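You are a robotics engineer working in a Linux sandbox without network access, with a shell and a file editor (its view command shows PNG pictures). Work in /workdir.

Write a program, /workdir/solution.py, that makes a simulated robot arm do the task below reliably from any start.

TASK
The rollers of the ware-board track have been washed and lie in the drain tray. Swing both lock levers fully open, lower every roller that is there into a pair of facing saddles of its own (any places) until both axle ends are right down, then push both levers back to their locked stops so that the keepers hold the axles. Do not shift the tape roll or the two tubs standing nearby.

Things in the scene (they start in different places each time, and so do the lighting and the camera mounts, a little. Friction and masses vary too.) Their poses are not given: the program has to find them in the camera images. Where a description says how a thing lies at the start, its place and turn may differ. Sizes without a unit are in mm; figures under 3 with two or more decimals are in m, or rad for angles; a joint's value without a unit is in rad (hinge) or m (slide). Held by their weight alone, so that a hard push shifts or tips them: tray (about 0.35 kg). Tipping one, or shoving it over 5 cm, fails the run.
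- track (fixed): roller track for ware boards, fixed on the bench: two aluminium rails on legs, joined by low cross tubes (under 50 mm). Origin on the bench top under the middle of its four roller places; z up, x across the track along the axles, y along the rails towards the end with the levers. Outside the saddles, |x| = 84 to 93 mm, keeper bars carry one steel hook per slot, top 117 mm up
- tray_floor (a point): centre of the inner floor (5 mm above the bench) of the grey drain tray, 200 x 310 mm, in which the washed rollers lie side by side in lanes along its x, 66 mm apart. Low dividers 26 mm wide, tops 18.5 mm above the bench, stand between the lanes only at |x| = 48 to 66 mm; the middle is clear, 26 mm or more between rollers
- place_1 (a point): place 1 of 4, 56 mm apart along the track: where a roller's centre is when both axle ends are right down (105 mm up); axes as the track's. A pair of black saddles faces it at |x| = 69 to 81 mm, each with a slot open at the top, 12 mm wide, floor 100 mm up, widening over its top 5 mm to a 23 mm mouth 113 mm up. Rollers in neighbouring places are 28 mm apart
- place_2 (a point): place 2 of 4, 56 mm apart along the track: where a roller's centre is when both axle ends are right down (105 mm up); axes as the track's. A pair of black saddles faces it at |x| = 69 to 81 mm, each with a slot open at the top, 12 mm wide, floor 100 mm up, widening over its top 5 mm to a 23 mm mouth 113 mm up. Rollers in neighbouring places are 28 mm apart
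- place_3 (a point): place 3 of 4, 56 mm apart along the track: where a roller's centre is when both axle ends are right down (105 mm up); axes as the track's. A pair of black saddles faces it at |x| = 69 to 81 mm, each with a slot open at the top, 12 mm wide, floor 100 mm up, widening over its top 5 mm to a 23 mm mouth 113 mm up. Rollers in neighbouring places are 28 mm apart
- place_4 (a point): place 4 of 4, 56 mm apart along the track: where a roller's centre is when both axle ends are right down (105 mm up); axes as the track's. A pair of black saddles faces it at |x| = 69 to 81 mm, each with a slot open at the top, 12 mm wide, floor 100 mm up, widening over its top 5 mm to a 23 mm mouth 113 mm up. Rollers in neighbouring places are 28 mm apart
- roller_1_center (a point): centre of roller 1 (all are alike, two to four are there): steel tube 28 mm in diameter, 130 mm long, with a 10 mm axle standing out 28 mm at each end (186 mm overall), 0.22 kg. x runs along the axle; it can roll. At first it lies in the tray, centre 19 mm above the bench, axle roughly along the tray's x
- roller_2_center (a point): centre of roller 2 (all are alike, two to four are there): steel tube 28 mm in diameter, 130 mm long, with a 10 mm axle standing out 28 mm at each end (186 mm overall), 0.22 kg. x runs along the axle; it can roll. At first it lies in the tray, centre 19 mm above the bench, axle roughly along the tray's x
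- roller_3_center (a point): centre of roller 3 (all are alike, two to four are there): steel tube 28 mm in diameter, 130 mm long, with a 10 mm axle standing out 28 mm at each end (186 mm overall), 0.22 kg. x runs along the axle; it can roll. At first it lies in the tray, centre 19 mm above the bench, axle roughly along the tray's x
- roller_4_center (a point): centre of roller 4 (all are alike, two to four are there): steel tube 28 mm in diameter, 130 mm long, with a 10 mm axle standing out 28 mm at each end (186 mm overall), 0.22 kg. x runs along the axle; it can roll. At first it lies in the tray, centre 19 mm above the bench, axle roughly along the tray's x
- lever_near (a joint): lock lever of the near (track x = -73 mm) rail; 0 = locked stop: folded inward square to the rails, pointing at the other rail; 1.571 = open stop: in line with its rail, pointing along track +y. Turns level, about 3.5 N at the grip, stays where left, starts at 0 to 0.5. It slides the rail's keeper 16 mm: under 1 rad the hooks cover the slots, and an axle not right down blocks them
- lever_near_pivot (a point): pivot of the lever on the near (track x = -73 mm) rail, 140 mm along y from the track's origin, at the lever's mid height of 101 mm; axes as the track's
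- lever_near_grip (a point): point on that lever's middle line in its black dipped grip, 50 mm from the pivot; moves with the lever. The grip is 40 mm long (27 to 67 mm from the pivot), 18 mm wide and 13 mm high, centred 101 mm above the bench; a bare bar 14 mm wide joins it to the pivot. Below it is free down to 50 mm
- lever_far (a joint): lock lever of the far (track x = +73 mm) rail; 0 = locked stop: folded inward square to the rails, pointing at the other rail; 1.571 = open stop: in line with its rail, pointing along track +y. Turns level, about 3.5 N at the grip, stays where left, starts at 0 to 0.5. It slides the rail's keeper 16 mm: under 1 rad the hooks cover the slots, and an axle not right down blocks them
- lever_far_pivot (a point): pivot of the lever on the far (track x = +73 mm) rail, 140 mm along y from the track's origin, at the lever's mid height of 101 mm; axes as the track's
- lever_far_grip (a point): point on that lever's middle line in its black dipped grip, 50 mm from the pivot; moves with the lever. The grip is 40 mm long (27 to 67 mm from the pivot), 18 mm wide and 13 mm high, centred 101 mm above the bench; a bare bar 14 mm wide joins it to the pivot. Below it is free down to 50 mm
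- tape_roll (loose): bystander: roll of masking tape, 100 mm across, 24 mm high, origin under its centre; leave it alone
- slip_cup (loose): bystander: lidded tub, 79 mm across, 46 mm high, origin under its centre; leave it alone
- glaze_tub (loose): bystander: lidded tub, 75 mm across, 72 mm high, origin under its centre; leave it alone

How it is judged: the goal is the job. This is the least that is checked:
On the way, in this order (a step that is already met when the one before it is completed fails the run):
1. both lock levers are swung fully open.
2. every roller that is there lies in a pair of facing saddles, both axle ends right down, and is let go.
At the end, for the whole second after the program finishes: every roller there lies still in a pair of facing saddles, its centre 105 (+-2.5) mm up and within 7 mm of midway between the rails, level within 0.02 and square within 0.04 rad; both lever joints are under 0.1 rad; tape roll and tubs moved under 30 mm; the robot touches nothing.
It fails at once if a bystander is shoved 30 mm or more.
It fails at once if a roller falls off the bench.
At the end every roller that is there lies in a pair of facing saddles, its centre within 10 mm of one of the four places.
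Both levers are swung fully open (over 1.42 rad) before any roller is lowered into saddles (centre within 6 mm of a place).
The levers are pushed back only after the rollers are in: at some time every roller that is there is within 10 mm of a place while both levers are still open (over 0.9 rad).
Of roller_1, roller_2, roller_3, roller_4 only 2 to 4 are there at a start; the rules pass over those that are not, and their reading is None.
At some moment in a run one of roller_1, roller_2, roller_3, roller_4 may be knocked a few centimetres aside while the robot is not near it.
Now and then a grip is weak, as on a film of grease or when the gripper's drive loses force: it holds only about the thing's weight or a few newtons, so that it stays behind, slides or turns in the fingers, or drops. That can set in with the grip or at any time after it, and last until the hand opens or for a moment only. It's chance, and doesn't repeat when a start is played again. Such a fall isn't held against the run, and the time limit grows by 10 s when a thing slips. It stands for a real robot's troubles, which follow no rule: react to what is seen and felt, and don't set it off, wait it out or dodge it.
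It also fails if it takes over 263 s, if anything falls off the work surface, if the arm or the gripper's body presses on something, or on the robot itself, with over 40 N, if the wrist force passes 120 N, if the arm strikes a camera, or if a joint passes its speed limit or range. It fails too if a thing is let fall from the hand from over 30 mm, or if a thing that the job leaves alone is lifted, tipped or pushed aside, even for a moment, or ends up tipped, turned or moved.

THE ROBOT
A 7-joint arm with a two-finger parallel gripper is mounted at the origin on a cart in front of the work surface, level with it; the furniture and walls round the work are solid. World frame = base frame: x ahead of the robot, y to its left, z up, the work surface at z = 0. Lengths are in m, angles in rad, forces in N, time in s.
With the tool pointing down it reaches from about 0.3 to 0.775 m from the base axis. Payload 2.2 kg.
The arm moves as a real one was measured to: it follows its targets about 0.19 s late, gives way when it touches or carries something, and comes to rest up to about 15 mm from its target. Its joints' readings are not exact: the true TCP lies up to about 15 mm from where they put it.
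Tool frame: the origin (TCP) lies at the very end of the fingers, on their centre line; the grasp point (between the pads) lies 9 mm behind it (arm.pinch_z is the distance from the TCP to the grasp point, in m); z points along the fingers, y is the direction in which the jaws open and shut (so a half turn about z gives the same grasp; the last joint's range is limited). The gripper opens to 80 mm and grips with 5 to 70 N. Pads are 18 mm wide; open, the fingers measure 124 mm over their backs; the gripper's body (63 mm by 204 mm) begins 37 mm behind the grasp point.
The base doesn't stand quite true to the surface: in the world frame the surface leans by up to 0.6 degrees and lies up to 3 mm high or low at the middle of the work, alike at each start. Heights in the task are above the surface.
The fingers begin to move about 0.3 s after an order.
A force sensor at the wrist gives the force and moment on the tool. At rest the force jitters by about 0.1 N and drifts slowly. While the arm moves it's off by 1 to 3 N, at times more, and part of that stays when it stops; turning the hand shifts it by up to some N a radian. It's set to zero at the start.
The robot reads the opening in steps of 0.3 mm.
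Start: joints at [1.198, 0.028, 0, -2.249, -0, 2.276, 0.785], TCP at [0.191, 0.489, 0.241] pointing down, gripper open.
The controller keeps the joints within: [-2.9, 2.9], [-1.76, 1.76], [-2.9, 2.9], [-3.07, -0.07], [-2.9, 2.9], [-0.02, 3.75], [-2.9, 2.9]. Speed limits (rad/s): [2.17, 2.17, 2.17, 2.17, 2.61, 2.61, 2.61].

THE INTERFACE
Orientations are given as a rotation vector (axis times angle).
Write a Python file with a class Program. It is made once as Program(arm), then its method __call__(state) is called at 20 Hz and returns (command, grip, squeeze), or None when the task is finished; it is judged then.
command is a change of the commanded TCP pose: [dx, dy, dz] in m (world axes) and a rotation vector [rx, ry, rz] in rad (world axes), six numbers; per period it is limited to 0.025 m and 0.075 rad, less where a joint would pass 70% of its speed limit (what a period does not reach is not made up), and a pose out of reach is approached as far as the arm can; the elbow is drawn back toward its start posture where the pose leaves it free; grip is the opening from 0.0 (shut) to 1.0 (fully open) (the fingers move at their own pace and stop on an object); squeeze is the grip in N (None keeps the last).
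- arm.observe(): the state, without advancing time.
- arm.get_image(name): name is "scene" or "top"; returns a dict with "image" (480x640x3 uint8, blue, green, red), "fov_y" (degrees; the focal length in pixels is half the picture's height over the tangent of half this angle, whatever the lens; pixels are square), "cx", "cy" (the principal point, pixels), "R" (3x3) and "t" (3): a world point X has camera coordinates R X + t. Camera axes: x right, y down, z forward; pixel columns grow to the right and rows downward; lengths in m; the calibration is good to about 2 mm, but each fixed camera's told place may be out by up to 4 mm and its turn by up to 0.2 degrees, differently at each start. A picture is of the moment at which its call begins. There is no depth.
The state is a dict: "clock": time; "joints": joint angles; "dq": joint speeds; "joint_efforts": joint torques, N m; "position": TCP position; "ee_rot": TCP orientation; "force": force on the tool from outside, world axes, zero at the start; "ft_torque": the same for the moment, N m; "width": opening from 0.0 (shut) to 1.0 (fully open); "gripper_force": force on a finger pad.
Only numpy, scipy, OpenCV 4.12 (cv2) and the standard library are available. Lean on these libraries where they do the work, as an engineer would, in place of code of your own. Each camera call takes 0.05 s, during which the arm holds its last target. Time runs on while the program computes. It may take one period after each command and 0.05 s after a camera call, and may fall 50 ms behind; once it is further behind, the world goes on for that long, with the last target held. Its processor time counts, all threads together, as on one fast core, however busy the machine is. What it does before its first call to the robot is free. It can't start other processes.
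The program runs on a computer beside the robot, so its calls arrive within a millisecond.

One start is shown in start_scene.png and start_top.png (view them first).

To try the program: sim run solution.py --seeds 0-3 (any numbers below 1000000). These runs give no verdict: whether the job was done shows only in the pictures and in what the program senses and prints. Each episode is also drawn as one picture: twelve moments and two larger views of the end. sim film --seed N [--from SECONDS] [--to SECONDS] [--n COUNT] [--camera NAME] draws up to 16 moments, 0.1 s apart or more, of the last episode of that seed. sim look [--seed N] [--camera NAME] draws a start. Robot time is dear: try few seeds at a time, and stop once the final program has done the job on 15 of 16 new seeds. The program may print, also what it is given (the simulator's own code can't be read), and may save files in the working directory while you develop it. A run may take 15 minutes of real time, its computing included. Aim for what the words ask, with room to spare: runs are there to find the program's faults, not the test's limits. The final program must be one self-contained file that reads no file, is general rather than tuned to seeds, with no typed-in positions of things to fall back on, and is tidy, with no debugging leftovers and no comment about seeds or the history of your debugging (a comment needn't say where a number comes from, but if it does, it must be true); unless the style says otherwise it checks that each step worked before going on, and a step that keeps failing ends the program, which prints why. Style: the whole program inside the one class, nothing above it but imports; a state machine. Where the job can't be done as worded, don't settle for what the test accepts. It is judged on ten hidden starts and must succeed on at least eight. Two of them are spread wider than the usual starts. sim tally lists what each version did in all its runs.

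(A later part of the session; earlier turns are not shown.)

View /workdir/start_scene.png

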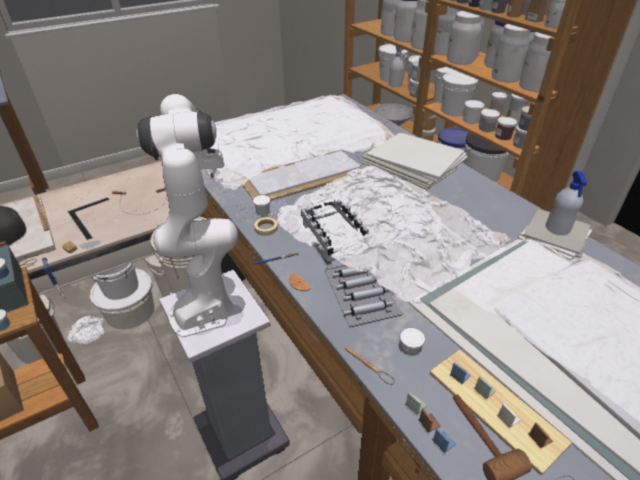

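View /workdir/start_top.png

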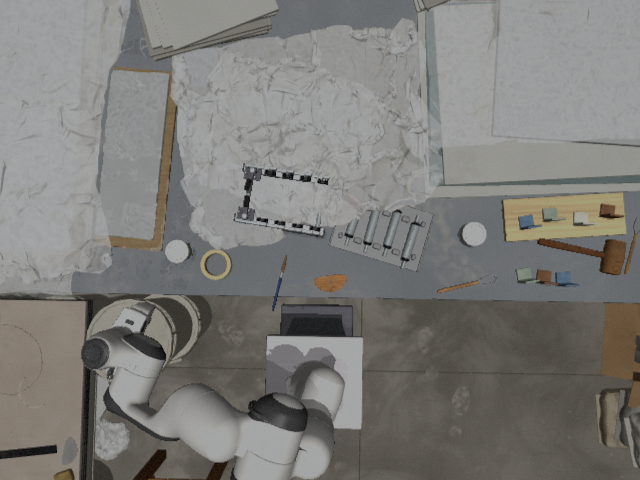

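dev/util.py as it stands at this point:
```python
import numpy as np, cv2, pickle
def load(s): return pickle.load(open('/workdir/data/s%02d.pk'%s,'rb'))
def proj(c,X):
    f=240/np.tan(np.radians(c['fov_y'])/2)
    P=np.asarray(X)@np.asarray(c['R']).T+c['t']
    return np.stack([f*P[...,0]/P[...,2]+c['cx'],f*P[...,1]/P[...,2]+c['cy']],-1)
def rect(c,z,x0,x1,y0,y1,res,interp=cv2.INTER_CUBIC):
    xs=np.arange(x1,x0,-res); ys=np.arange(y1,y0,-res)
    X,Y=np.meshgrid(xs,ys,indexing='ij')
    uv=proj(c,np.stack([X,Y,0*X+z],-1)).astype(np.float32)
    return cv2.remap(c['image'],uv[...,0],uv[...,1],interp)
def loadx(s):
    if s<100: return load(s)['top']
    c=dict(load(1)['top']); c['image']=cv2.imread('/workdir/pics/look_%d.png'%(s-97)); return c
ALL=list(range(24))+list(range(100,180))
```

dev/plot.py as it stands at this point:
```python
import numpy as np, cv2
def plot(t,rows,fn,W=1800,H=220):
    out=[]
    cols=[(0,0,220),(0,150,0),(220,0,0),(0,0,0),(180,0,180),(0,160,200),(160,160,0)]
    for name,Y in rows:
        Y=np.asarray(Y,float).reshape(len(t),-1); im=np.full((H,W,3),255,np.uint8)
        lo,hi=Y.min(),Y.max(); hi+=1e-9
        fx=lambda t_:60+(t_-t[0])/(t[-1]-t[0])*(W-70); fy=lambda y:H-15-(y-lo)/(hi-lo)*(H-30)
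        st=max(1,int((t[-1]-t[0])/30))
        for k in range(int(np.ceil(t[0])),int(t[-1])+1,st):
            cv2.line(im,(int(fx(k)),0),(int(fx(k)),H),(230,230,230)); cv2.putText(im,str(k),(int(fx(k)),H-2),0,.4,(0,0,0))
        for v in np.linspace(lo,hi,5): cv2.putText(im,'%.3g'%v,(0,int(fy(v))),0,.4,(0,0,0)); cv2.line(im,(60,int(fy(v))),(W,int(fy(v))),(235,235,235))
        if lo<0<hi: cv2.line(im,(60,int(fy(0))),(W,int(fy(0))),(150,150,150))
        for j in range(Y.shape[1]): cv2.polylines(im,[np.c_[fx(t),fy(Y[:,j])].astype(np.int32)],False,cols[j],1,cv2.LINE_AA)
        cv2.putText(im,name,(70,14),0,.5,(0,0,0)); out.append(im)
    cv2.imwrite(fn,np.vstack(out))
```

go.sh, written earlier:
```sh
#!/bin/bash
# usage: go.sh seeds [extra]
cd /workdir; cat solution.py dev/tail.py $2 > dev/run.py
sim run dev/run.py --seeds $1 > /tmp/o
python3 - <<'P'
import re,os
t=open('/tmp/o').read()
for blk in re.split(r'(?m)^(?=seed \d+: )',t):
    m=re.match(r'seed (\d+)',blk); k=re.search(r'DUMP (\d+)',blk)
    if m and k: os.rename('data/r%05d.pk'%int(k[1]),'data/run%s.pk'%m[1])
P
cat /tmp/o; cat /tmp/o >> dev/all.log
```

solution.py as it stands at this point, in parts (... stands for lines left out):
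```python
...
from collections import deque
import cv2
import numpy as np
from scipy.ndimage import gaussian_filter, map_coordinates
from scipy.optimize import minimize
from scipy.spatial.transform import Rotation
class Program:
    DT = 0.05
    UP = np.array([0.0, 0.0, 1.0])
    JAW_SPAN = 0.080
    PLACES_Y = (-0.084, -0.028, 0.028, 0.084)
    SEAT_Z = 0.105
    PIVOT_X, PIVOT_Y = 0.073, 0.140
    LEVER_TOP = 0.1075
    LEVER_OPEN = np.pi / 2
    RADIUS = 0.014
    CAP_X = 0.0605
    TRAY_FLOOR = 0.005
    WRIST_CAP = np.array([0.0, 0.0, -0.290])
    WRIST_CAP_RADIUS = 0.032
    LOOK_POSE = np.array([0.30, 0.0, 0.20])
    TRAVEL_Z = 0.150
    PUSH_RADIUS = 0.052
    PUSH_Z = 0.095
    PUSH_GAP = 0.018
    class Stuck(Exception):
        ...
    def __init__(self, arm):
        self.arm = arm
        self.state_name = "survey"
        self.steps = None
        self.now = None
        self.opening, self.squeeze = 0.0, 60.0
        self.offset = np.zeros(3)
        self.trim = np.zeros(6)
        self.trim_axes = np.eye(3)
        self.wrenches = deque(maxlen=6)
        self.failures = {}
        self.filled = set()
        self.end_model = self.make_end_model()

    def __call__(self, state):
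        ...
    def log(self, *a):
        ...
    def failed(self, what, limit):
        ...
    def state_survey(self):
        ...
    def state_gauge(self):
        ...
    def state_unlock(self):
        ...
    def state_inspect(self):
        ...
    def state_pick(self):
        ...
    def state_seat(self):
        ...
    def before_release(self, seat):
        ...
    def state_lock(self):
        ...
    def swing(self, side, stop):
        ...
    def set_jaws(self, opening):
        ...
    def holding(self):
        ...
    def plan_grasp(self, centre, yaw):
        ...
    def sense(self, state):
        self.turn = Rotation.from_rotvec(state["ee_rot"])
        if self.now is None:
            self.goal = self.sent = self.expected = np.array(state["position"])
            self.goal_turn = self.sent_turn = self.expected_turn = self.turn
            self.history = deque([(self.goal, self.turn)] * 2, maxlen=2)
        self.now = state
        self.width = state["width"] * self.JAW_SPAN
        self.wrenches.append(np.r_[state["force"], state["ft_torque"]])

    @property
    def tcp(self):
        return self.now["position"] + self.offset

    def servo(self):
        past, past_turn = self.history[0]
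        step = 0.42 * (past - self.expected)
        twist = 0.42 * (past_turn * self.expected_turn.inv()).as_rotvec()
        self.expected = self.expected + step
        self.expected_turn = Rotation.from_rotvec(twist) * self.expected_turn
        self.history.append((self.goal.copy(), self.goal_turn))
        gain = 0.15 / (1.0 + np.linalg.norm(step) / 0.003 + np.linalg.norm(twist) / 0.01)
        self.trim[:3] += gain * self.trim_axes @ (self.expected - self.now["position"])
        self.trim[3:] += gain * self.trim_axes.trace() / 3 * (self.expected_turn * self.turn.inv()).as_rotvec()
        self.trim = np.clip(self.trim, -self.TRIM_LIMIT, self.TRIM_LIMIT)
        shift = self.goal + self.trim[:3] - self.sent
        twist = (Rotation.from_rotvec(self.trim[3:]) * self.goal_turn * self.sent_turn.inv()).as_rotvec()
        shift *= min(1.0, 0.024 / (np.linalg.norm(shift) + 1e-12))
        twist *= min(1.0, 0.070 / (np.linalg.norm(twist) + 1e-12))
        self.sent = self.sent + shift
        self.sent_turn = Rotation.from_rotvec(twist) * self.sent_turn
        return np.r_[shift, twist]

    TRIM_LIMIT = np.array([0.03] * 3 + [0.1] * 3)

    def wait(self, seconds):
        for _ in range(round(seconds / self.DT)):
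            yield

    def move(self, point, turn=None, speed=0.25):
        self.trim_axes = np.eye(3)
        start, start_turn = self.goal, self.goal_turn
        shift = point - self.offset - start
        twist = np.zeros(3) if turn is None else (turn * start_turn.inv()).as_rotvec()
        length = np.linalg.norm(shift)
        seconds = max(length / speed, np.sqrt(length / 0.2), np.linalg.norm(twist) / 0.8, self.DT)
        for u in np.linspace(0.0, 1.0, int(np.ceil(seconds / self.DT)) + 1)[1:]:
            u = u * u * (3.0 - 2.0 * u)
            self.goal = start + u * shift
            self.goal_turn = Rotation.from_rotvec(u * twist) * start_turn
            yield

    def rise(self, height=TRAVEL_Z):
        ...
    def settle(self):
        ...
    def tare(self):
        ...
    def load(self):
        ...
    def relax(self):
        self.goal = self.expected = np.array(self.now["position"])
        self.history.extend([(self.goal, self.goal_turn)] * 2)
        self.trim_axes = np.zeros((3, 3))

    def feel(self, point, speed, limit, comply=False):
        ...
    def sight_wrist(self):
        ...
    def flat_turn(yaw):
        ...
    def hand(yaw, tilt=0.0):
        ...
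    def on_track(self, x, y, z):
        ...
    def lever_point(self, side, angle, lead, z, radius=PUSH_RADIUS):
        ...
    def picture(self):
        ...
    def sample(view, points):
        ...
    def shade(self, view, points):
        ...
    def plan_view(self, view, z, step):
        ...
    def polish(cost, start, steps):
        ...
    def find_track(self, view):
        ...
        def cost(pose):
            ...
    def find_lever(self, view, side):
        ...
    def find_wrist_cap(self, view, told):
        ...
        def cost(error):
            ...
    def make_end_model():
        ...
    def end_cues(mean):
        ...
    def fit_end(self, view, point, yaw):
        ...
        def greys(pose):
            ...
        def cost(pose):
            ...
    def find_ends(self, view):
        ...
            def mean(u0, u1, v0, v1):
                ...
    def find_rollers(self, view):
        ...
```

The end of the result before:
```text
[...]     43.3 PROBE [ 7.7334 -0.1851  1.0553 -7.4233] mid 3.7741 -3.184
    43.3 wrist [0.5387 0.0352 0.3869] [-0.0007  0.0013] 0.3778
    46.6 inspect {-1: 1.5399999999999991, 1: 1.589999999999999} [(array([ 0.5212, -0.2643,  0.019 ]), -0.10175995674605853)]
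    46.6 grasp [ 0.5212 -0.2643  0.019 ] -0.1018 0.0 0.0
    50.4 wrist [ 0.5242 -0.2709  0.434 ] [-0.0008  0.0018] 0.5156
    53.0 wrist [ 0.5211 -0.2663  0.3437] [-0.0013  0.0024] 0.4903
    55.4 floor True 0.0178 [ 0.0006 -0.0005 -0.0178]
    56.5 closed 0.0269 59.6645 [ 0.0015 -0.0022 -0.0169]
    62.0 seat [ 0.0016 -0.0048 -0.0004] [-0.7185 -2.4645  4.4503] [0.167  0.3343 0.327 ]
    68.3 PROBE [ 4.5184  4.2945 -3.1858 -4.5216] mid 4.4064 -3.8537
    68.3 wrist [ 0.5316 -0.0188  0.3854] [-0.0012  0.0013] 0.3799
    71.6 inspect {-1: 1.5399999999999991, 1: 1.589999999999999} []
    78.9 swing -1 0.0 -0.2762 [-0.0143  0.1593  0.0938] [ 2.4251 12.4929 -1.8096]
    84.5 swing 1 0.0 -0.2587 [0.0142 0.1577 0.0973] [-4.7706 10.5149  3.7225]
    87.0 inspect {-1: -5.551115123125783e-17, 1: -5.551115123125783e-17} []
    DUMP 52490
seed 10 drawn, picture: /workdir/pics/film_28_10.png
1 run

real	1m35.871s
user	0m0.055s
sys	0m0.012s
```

```bash
cd /workdir/dev; cat > pl.py <<'E'
import sys
from util import *; from plot import plot
L,V=pickle.load(open('/workdir/data/run%s.pk'%sys.argv[1],'rb'))
if len(sys.argv)>2: L=[l for l in L if float(sys.argv[2])<=l['clock']<=float(sys.argv[3])]
g=lambda k:np.array([l[k] for l in L]); t=g('clock')
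plot(t,[('z',np.c_[g('position')[:,2],g('goal')[:,2]]),('err mm',np.clip(1e3*(g('position')-g('exp')),-10,10)),('trim',g('trim')[:,:3]*1e3),('roterr',np.clip(g('re'),-.04,.04)),('F',np.clip(g('force'),-15,15)),('T',np.clip(g('ft_torque'),-1,1)),('w',np.c_[g('width')*80,g('op')*1e3,g('gripper_force')])],'/tmp/a.png',H=200)
E
python3 pl.py 10 0 47
```

View /tmp/a.png

View /workdir/pics/film_28_10.png

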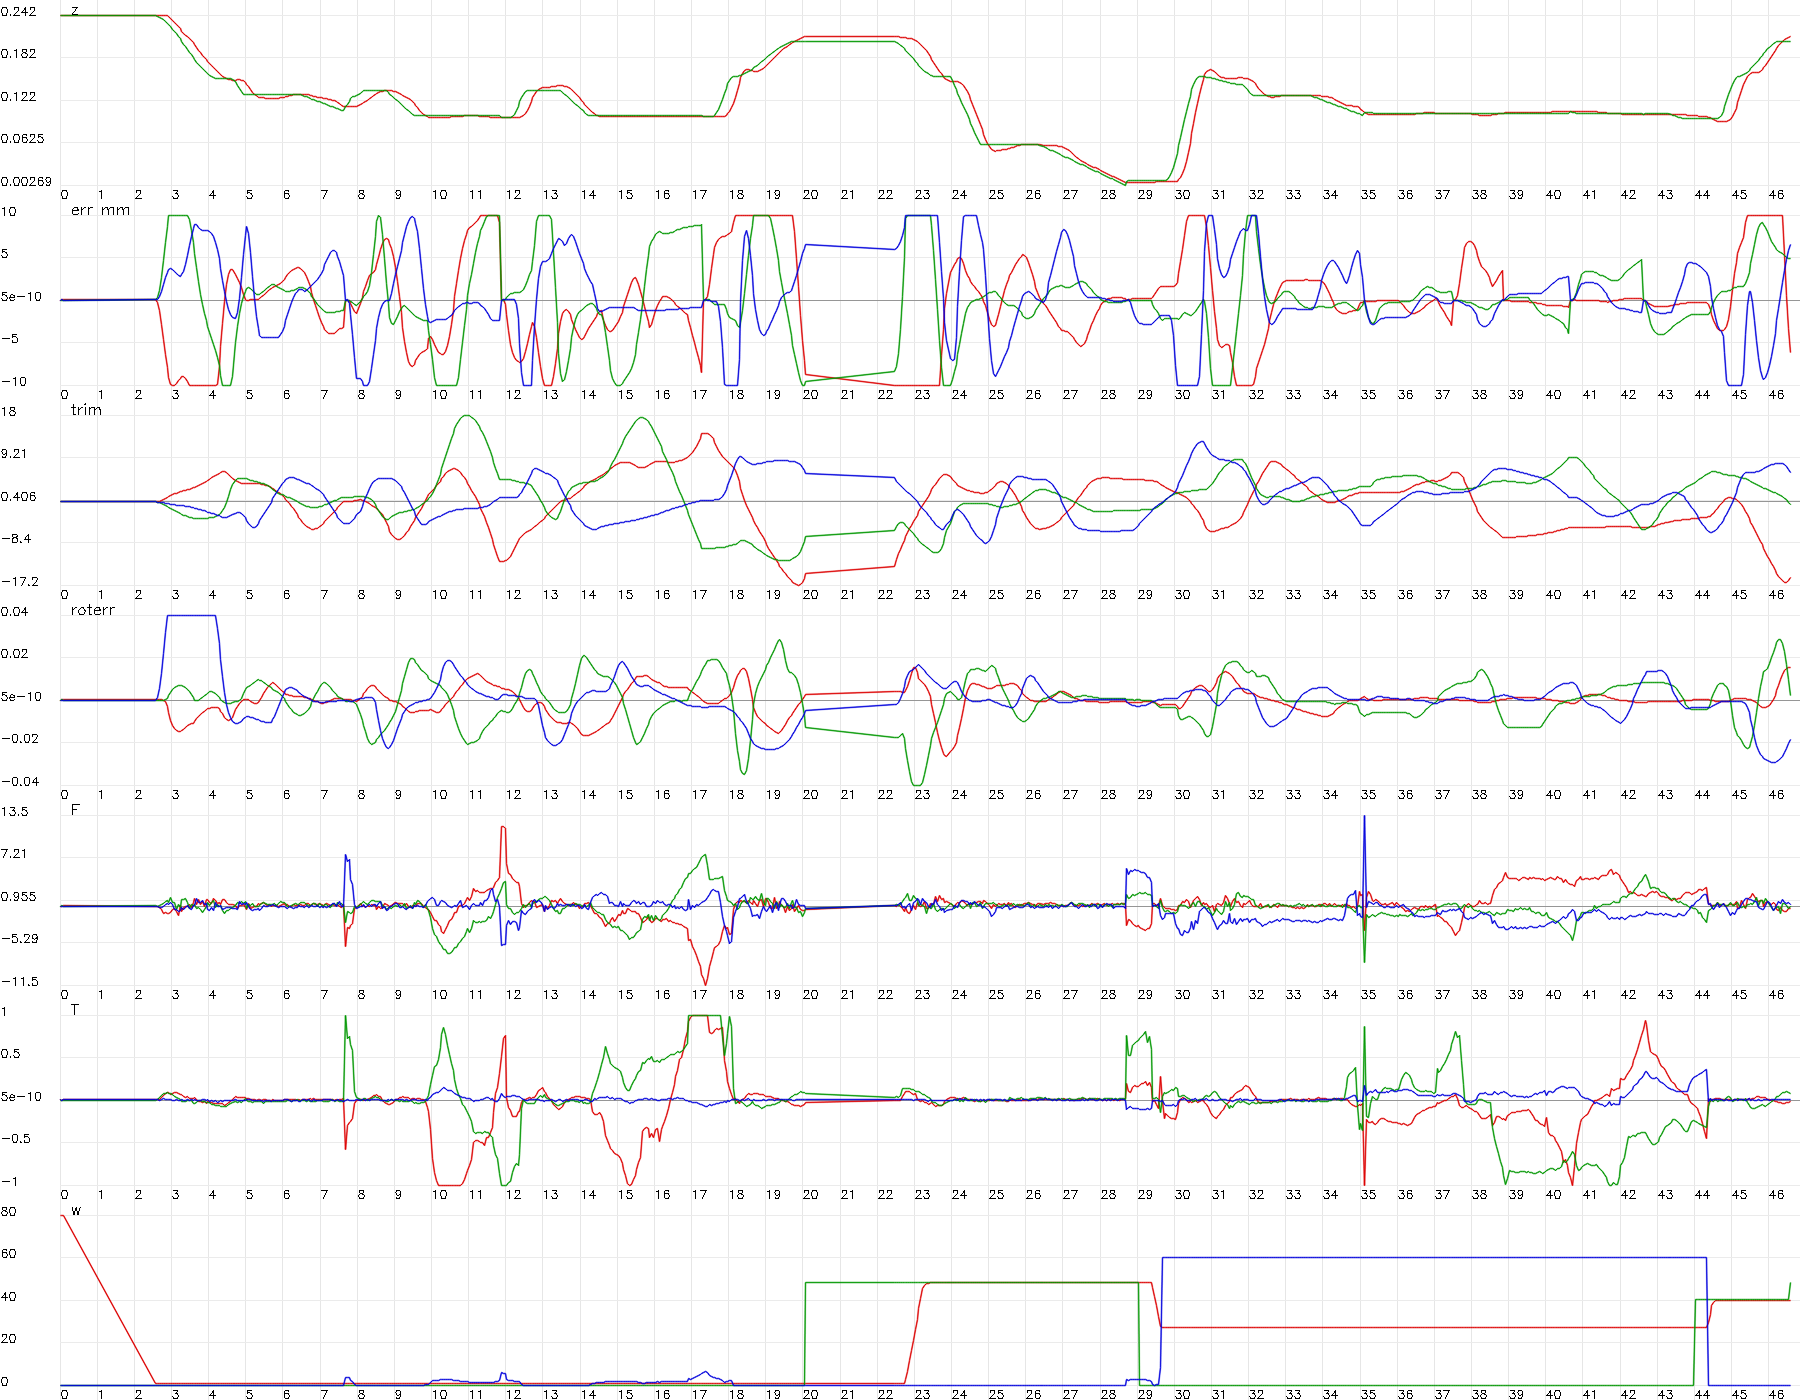

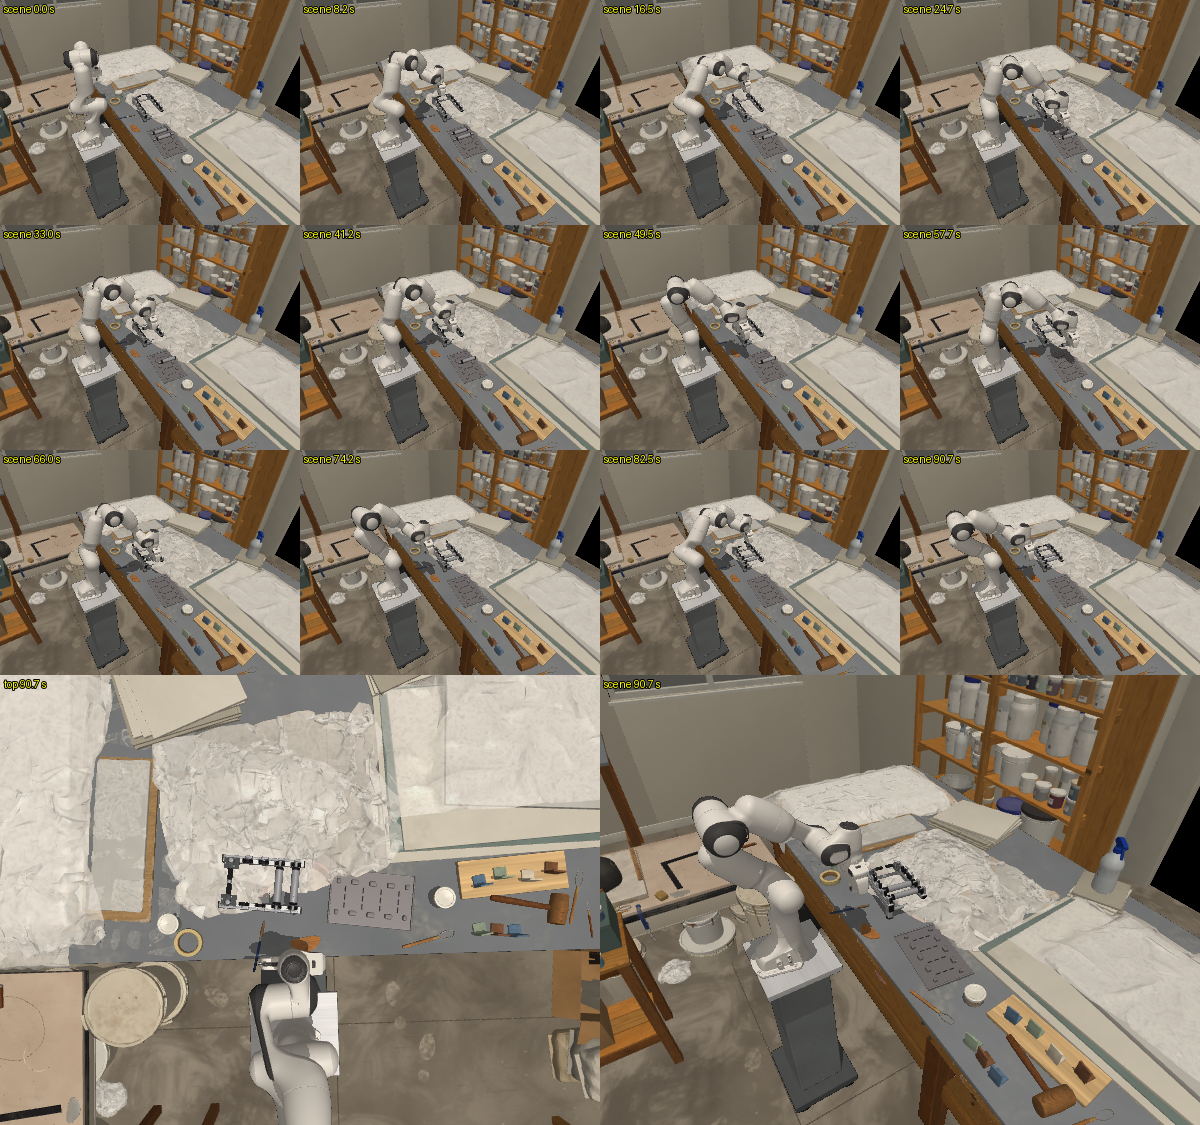

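```bash
cd /workdir/dev; cat > ident.py <<'E'
from util import *; from plot import plot
from scipy.spatial.transform import Rotation as Ro
DH=[(0,.333,0),(0,0,-1),(0,.316,1),(.0825,0,1),(-.0825,.384,-1),(0,0,1),(.088,0,1)]
def fk(q,tool=.2192):
    R=np.eye(3);p=np.zeros(3);A=[];O=[]
    for (a,d,al),th in zip(DH,q):
        p=p+a*R[:,0]; R=R@Ro.from_euler('XZ',[al*np.pi/2,th]).as_matrix(); p=p+d*R[:,2]; A.append(R[:,2]);O.append(p)
    t=p+tool*R[:,2]; A=np.array(A)
    return t,R,np.vstack([np.cross(A,t-np.array(O)).T,A.T])
if __name__=='__main__':
    L,I=pickle.load(open('../data/exp1.pk','rb'))
    for l in L[::200]: print(fk(l['joints'])[0]-l['position'], (Ro.from_rotvec(l['ee_rot']).inv()*Ro.from_matrix(fk(l['joints'])[1])).as_rotvec())
    D=[];Q=[];W=[]
    for l in L:
        e=np.r_[l['cp']-l['position'],(Ro.from_rotvec(l['cr'])*Ro.from_rotvec(l['ee_rot']).inv()).as_rotvec()]
        D.append(np.linalg.pinv(fk(l['joints'])[2])@e);Q.append(l['joints']);W.append(l['dq'])
    D,Q,W=map(np.array,(D,Q,W)); t=np.array([l['clock'] for l in L])
    plot(t,[('j%d'%(j+1),np.clip(np.c_[D[:,j]-.19*W[:,j],.19*W[:,j]],-.04,.04)) for j in range(7)],'/tmp/a.png',H=200)
    for j in range(7):
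        k=abs(W[:,j])>.02; X=np.c_[W[:,j],np.sign(W[:,j]),np.gradient(W[:,j],t),np.ones(len(t))]
        c=np.linalg.lstsq(X[k],D[k,j],rcond=None)[0]; print(j+1,k.sum(),c.round(4),(X[k]@c-D[k,j]).std().round(4))
E
python3 ident.py
```

View /tmp/a.png

```text
[ 6.66133815e-16 -2.22044605e-16 -1.66533454e-16] [-2.64504292e-15  6.58757429e-16  7.85397007e-01]
[-3.88578059e-16 -5.55111512e-16 -1.66533454e-16] [-1.67821264e-15 -4.77907877e-16  7.85397007e-01]
[-2.22044605e-16 -7.63278329e-16  5.55111512e-17] [-2.18332305e-15  2.80925943e-16  7.85397007e-01]
[-2.22044605e-16 -7.35522754e-16  1.59594560e-16] [-2.42185977e-15  4.17967737e-16  7.85397007e-01]
1 297 [0.1361 0.0055 0.0147 0.0075] 0.0058
2 182 [ 0.2068  0.0236  0.0227 -0.009 ] 0.0045
3 292 [ 0.1447  0.0032  0.0026 -0.007 ] 0.006
4 158 [ 0.2346  0.0164  0.021  -0.0083] 0.0057
5 44 [ 0.3087  0.0131 -0.0031  0.0092] 0.004
6 168 [ 0.1706  0.0261  0.0165 -0.0025] 0.0038
7 235 [0.1843 0.0182 0.0111 0.0032] 0.0068
```

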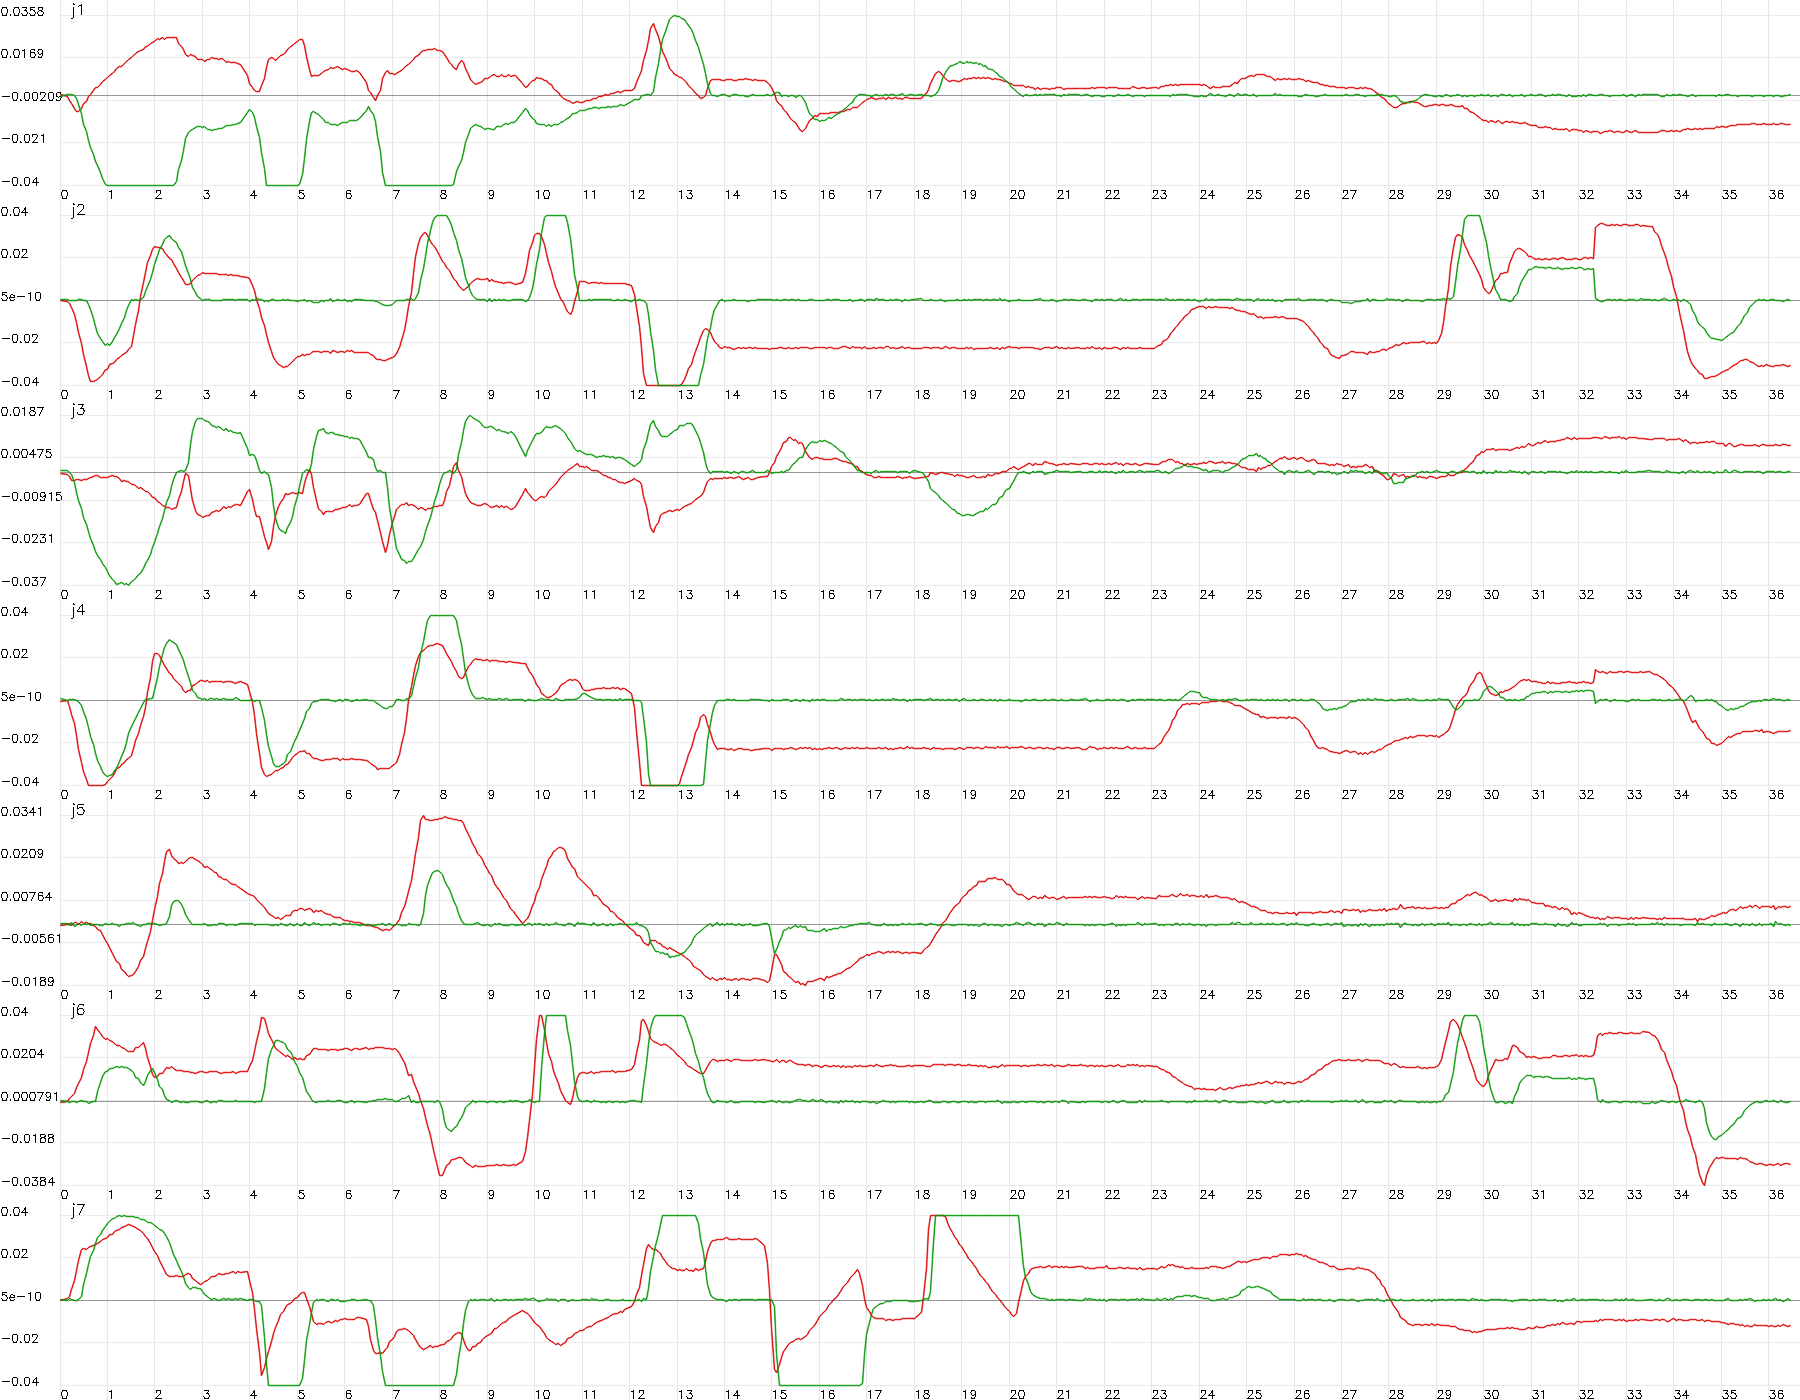

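```bash
cd /workdir; python3 - <<'E'
s=open('solution.py').read()
a=s.index('    def servo(self):'); b=s.index('    def wait(self')
s=s[:a]+'''    def jacobian(self):
        turn, point, axes, points = np.eye(3), np.zeros(3), [], []
        for (a, d, twist), angle in zip(self.LINKS, self.now["joints"]):
            point = point + a * turn[:, 0]
            turn = turn @ Rotation.from_euler("XZ", [twist * np.pi / 2, angle]).as_matrix()
            point = point + d * turn[:, 2]
            axes.append(turn[:, 2])
            points.append(point)
        return np.hstack([np.cross(axes, self.now["position"] - points), axes]).T

    def error_to(self, point, turn):
        return np.r_[point - self.now["position"], (turn * self.turn.inv()).as_rotvec()]

    def servo(self):
        self.history.append((self.goal, self.goal_turn))
        self.expected, self.expected_turn = self.history[0]
        jacobian = self.jacobian()
        inverse = np.linalg.pinv(jacobian)
        to_go = self.error_to(self.goal, self.goal_turn)
        behind = self.error_to(*self.history[0])
        pace = np.linalg.norm(inverse @ (to_go - behind))
        if not self.resting:
            self.trim += self.GAIN / (1.0 + (pace / 0.05) ** 2) * behind
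            self.trim = np.clip(self.trim, -self.TRIM_LIMIT, self.TRIM_LIMIT)
        push = jacobian @ (self.FRICTION * np.clip(inverse @ to_go / self.BAND, -1.0, 1.0)) + self.trim
        shift = self.goal + push[:3] - self.sent
        twist = (Rotation.from_rotvec(push[3:]) * self.goal_turn * self.sent_turn.inv()).as_rotvec()
        share = min(1.0, 0.024 / (np.linalg.norm(shift) + 1e-12), 0.070 / (np.linalg.norm(twist) + 1e-12),
                    0.06 / (np.abs(inverse @ np.r_[shift, twist]).max() + 1e-12))
        self.sent = self.sent + share * shift
        self.sent_turn = Rotation.from_rotvec(share * twist) * self.sent_turn
        return share * np.r_[shift, twist]

    TRIM_LIMIT = np.array([0.02] * 3 + [0.06] * 3)
    LINKS = ((0, 0.333, 0), (0, 0, -1), (0, 0.316, 1), (0.0825, 0, 1), (-0.0825, 0.384, -1), (0, 0, 1), (0.088, 0, 1))
    FRICTION = np.array([0.008, 0.018, 0.008, 0.014, 0.015, 0.020, 0.014])
    BAND = 0.004
    GAIN = 0.06

'''+s[b:]
s=s.replace("deque([(self.goal, self.turn)] * 2, maxlen=2)","deque([(self.goal, self.turn)], maxlen=6)")
s=s.replace("self.history.extend([(self.goal, self.goal_turn)] * 2)","self.history.extend([(self.goal, self.goal_turn)] * 6)")
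s=s.replace("self.trim_axes = np.eye(3)","self.resting = False").replace("self.trim_axes = np.zeros((3, 3))","self.resting = True")
open('solution.py','w').write(s)
E
cat > dev/servo.py <<'E'
    def state_survey(s):
        s.picture(); F=s.FRICTION.copy()
        yield from s.move(np.array([.45,-.1,.2]),s.hand(0))
        for k,band,gain in ((1,.004,.06),(1,.002,.06),(1,.004,.12),(1.25,.006,.06),(0,.004,.1)):
            s.FRICTION=F*k; s.BAND=band; s.GAIN=gain
            s.log(k,band,gain)
            yield from s.move(np.array([.55,.1,.2]))
            yield from s.move(np.array([.55,.1,.18])); yield from s.wait(1.)
            yield from s.feel(np.array([.55,.1,.15]),.02,50); yield from s.wait(.3)
            yield from s.move(np.array([.45,-.1,.2])); yield from s.wait(1.)
        return 'done'
E
dev/go.sh 10 dev/servo.py; cd dev; python3 pl.py 10
```

View /tmp/a.png

```text
seed 10: ran (36.95 s)
  peaks (forces smoothed over 0.04 s; joint_speed as a share of its limit): {'wrist_N': 2.75, 'joint_speed': 0.31}
  printed:
    2.6 1 0.004 0.06
    9.2 1 0.002 0.06
    15.8 1 0.004 0.12
    22.4 1.25 0.006 0.06
    29.1 0 0.004 0.1
    DUMP 52490
seed 10 drawn, picture: /workdir/pics/film_29_10.png
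1 run
```

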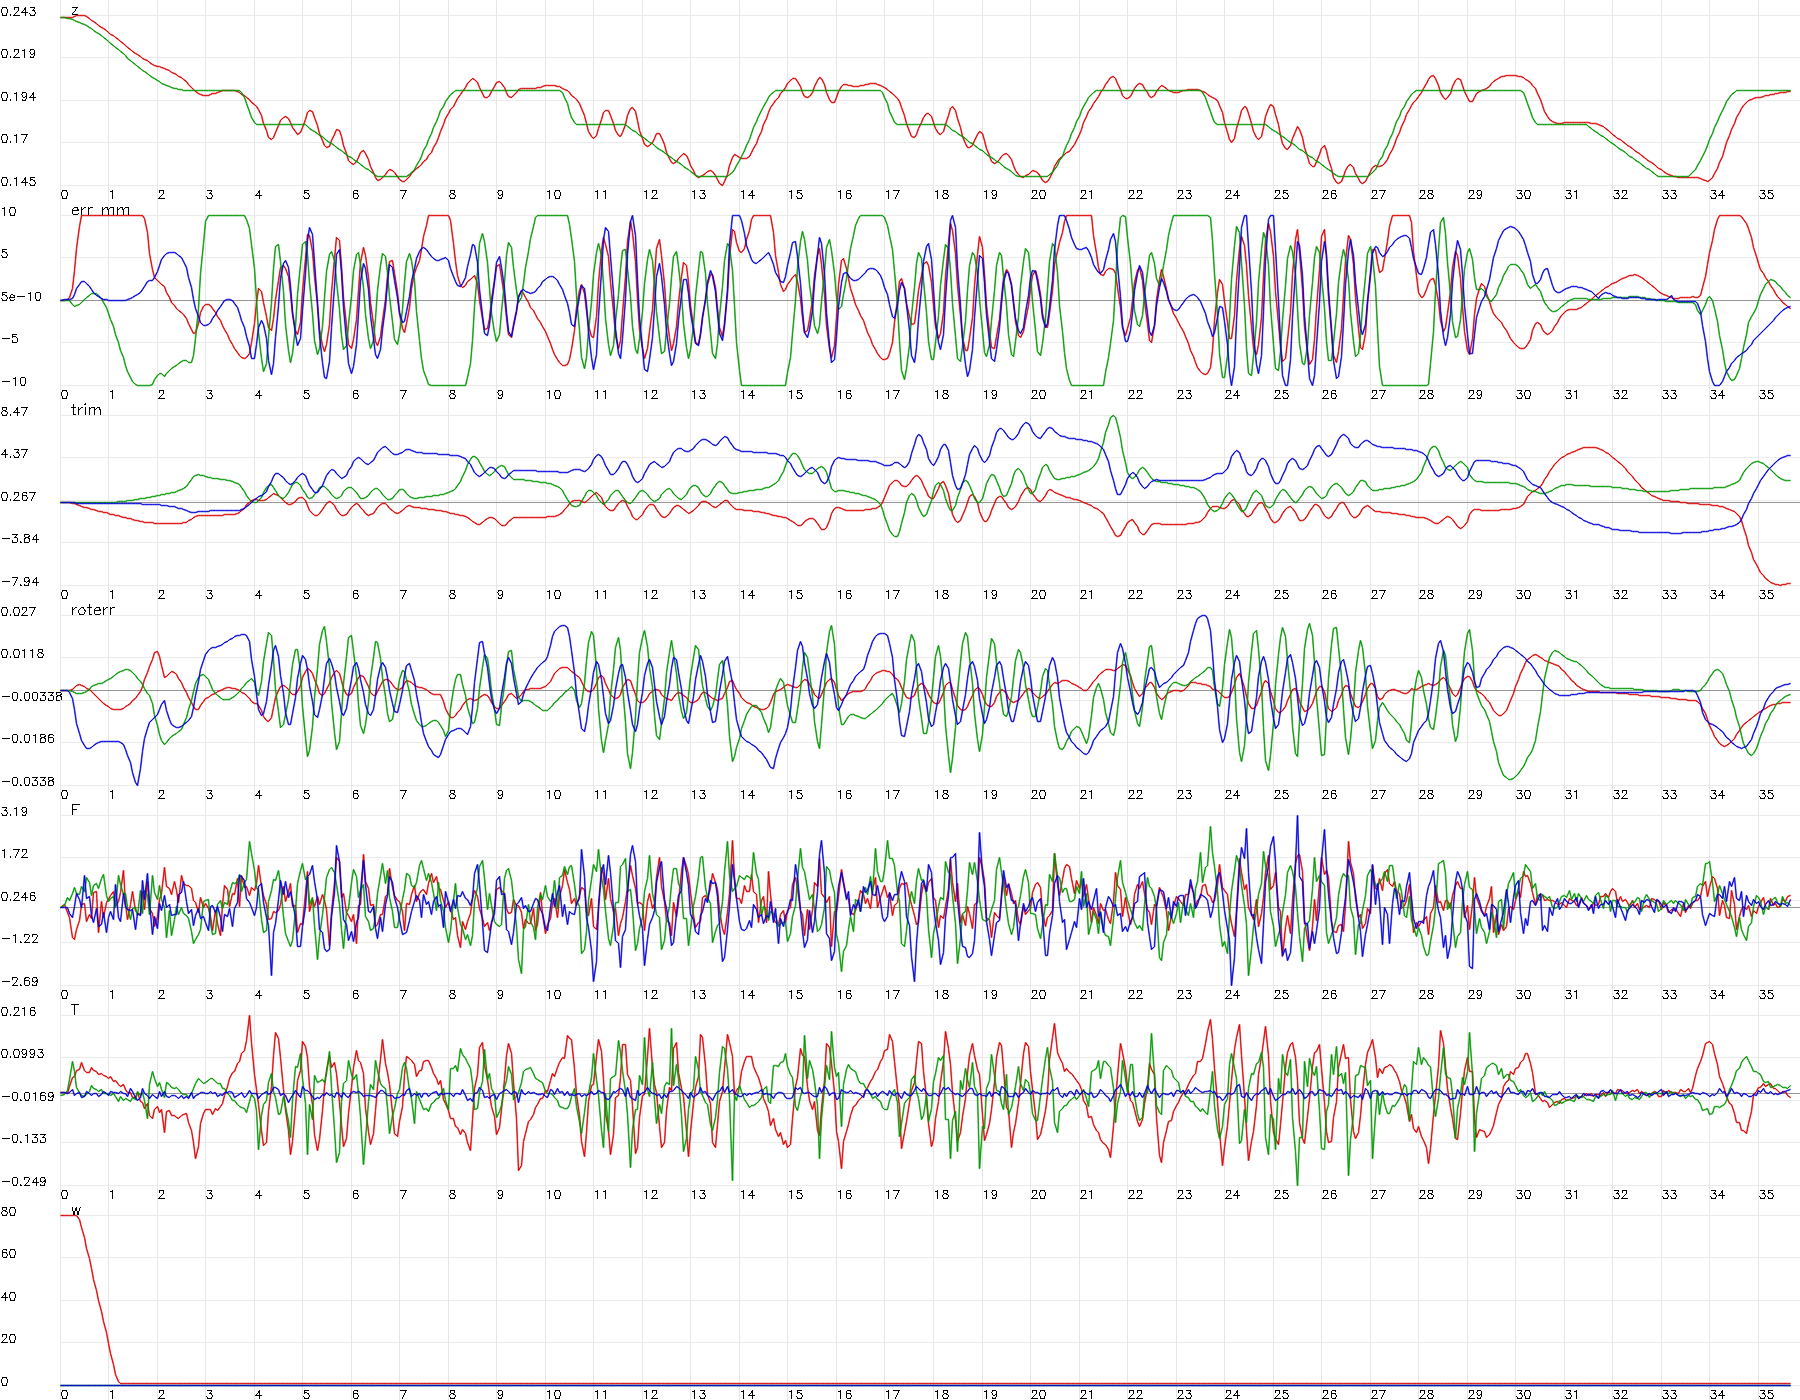

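```bash
cd /workdir; python3 - <<'E'
s=open('solution.py').read()
a=s.index('    def jacobian(self):'); b=s.index('    def wait(self')
s=s[:a]+'''    def servo(self):
        self.history.append((self.goal, self.goal_turn))
        self.expected, self.expected_turn = due, due_turn = self.history[0]
        behind = np.r_[due - self.now["position"], (due_turn * self.turn.inv()).as_rotvec()]
        pace = np.linalg.norm(self.goal - due) / 0.04 + (self.goal_turn * due_turn.inv()).magnitude() / 0.1
        behind *= 0.0 if self.resting else 1.0 / (1.0 + pace ** 2)
        self.trim = np.clip(self.trim + self.GAIN * behind, -self.TRIM_LIMIT, self.TRIM_LIMIT)
        push = self.trim + self.PGAIN * behind
        shift = self.goal + push[:3] - self.sent
        twist = (Rotation.from_rotvec(push[3:]) * self.goal_turn * self.sent_turn.inv()).as_rotvec()
        shift *= min(1.0, 0.024 / (np.linalg.norm(shift) + 1e-12))
        twist *= min(1.0, 0.070 / (np.linalg.norm(twist) + 1e-12))
        self.sent = self.sent + shift
        self.sent_turn = Rotation.from_rotvec(twist) * self.sent_turn
        return np.r_[shift, twist]

    TRIM_LIMIT = np.array([0.03] * 3 + [0.1] * 3)
    GAIN = 0.15
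    PGAIN = 0.4

'''+s[b:]
open('solution.py','w').write(s)
E
cat > dev/servo.py <<'E'
    def state_survey(s):
        s.picture()
        yield from s.move(np.array([.45,-.1,.2]),s.hand(0))
        for gain,pg in ((.14,0),(.15,.4),(.2,.7),(.25,.5)):
            s.PGAIN=pg; s.GAIN=gain
            s.log(gain,pg)
            yield from s.move(np.array([.55,.1,.2])); yield from s.wait(.3)
            yield from s.feel(np.array([.55,.1,.15]),.025,50); yield from s.wait(.3)
            yield from s.move(np.array([.45,-.1,.2])); yield from s.wait(1.)
        return 'done'
E
dev/go.sh 10 dev/servo.py; cd dev; python3 pl.py 10
```

View /tmp/a.png

```text
seed 10: ran (28.35 s)
  peaks (forces smoothed over 0.04 s; joint_speed as a share of its limit): {'wrist_N': 1.41, 'joint_speed': 0.31}
  printed:
    2.6 0.14 0
    8.8 0.15 0.4
    14.8 0.2 0.7
    20.9 0.25 0.5
    DUMP 52490
seed 10 drawn, picture: /workdir/pics/film_30_10.png
1 run
```

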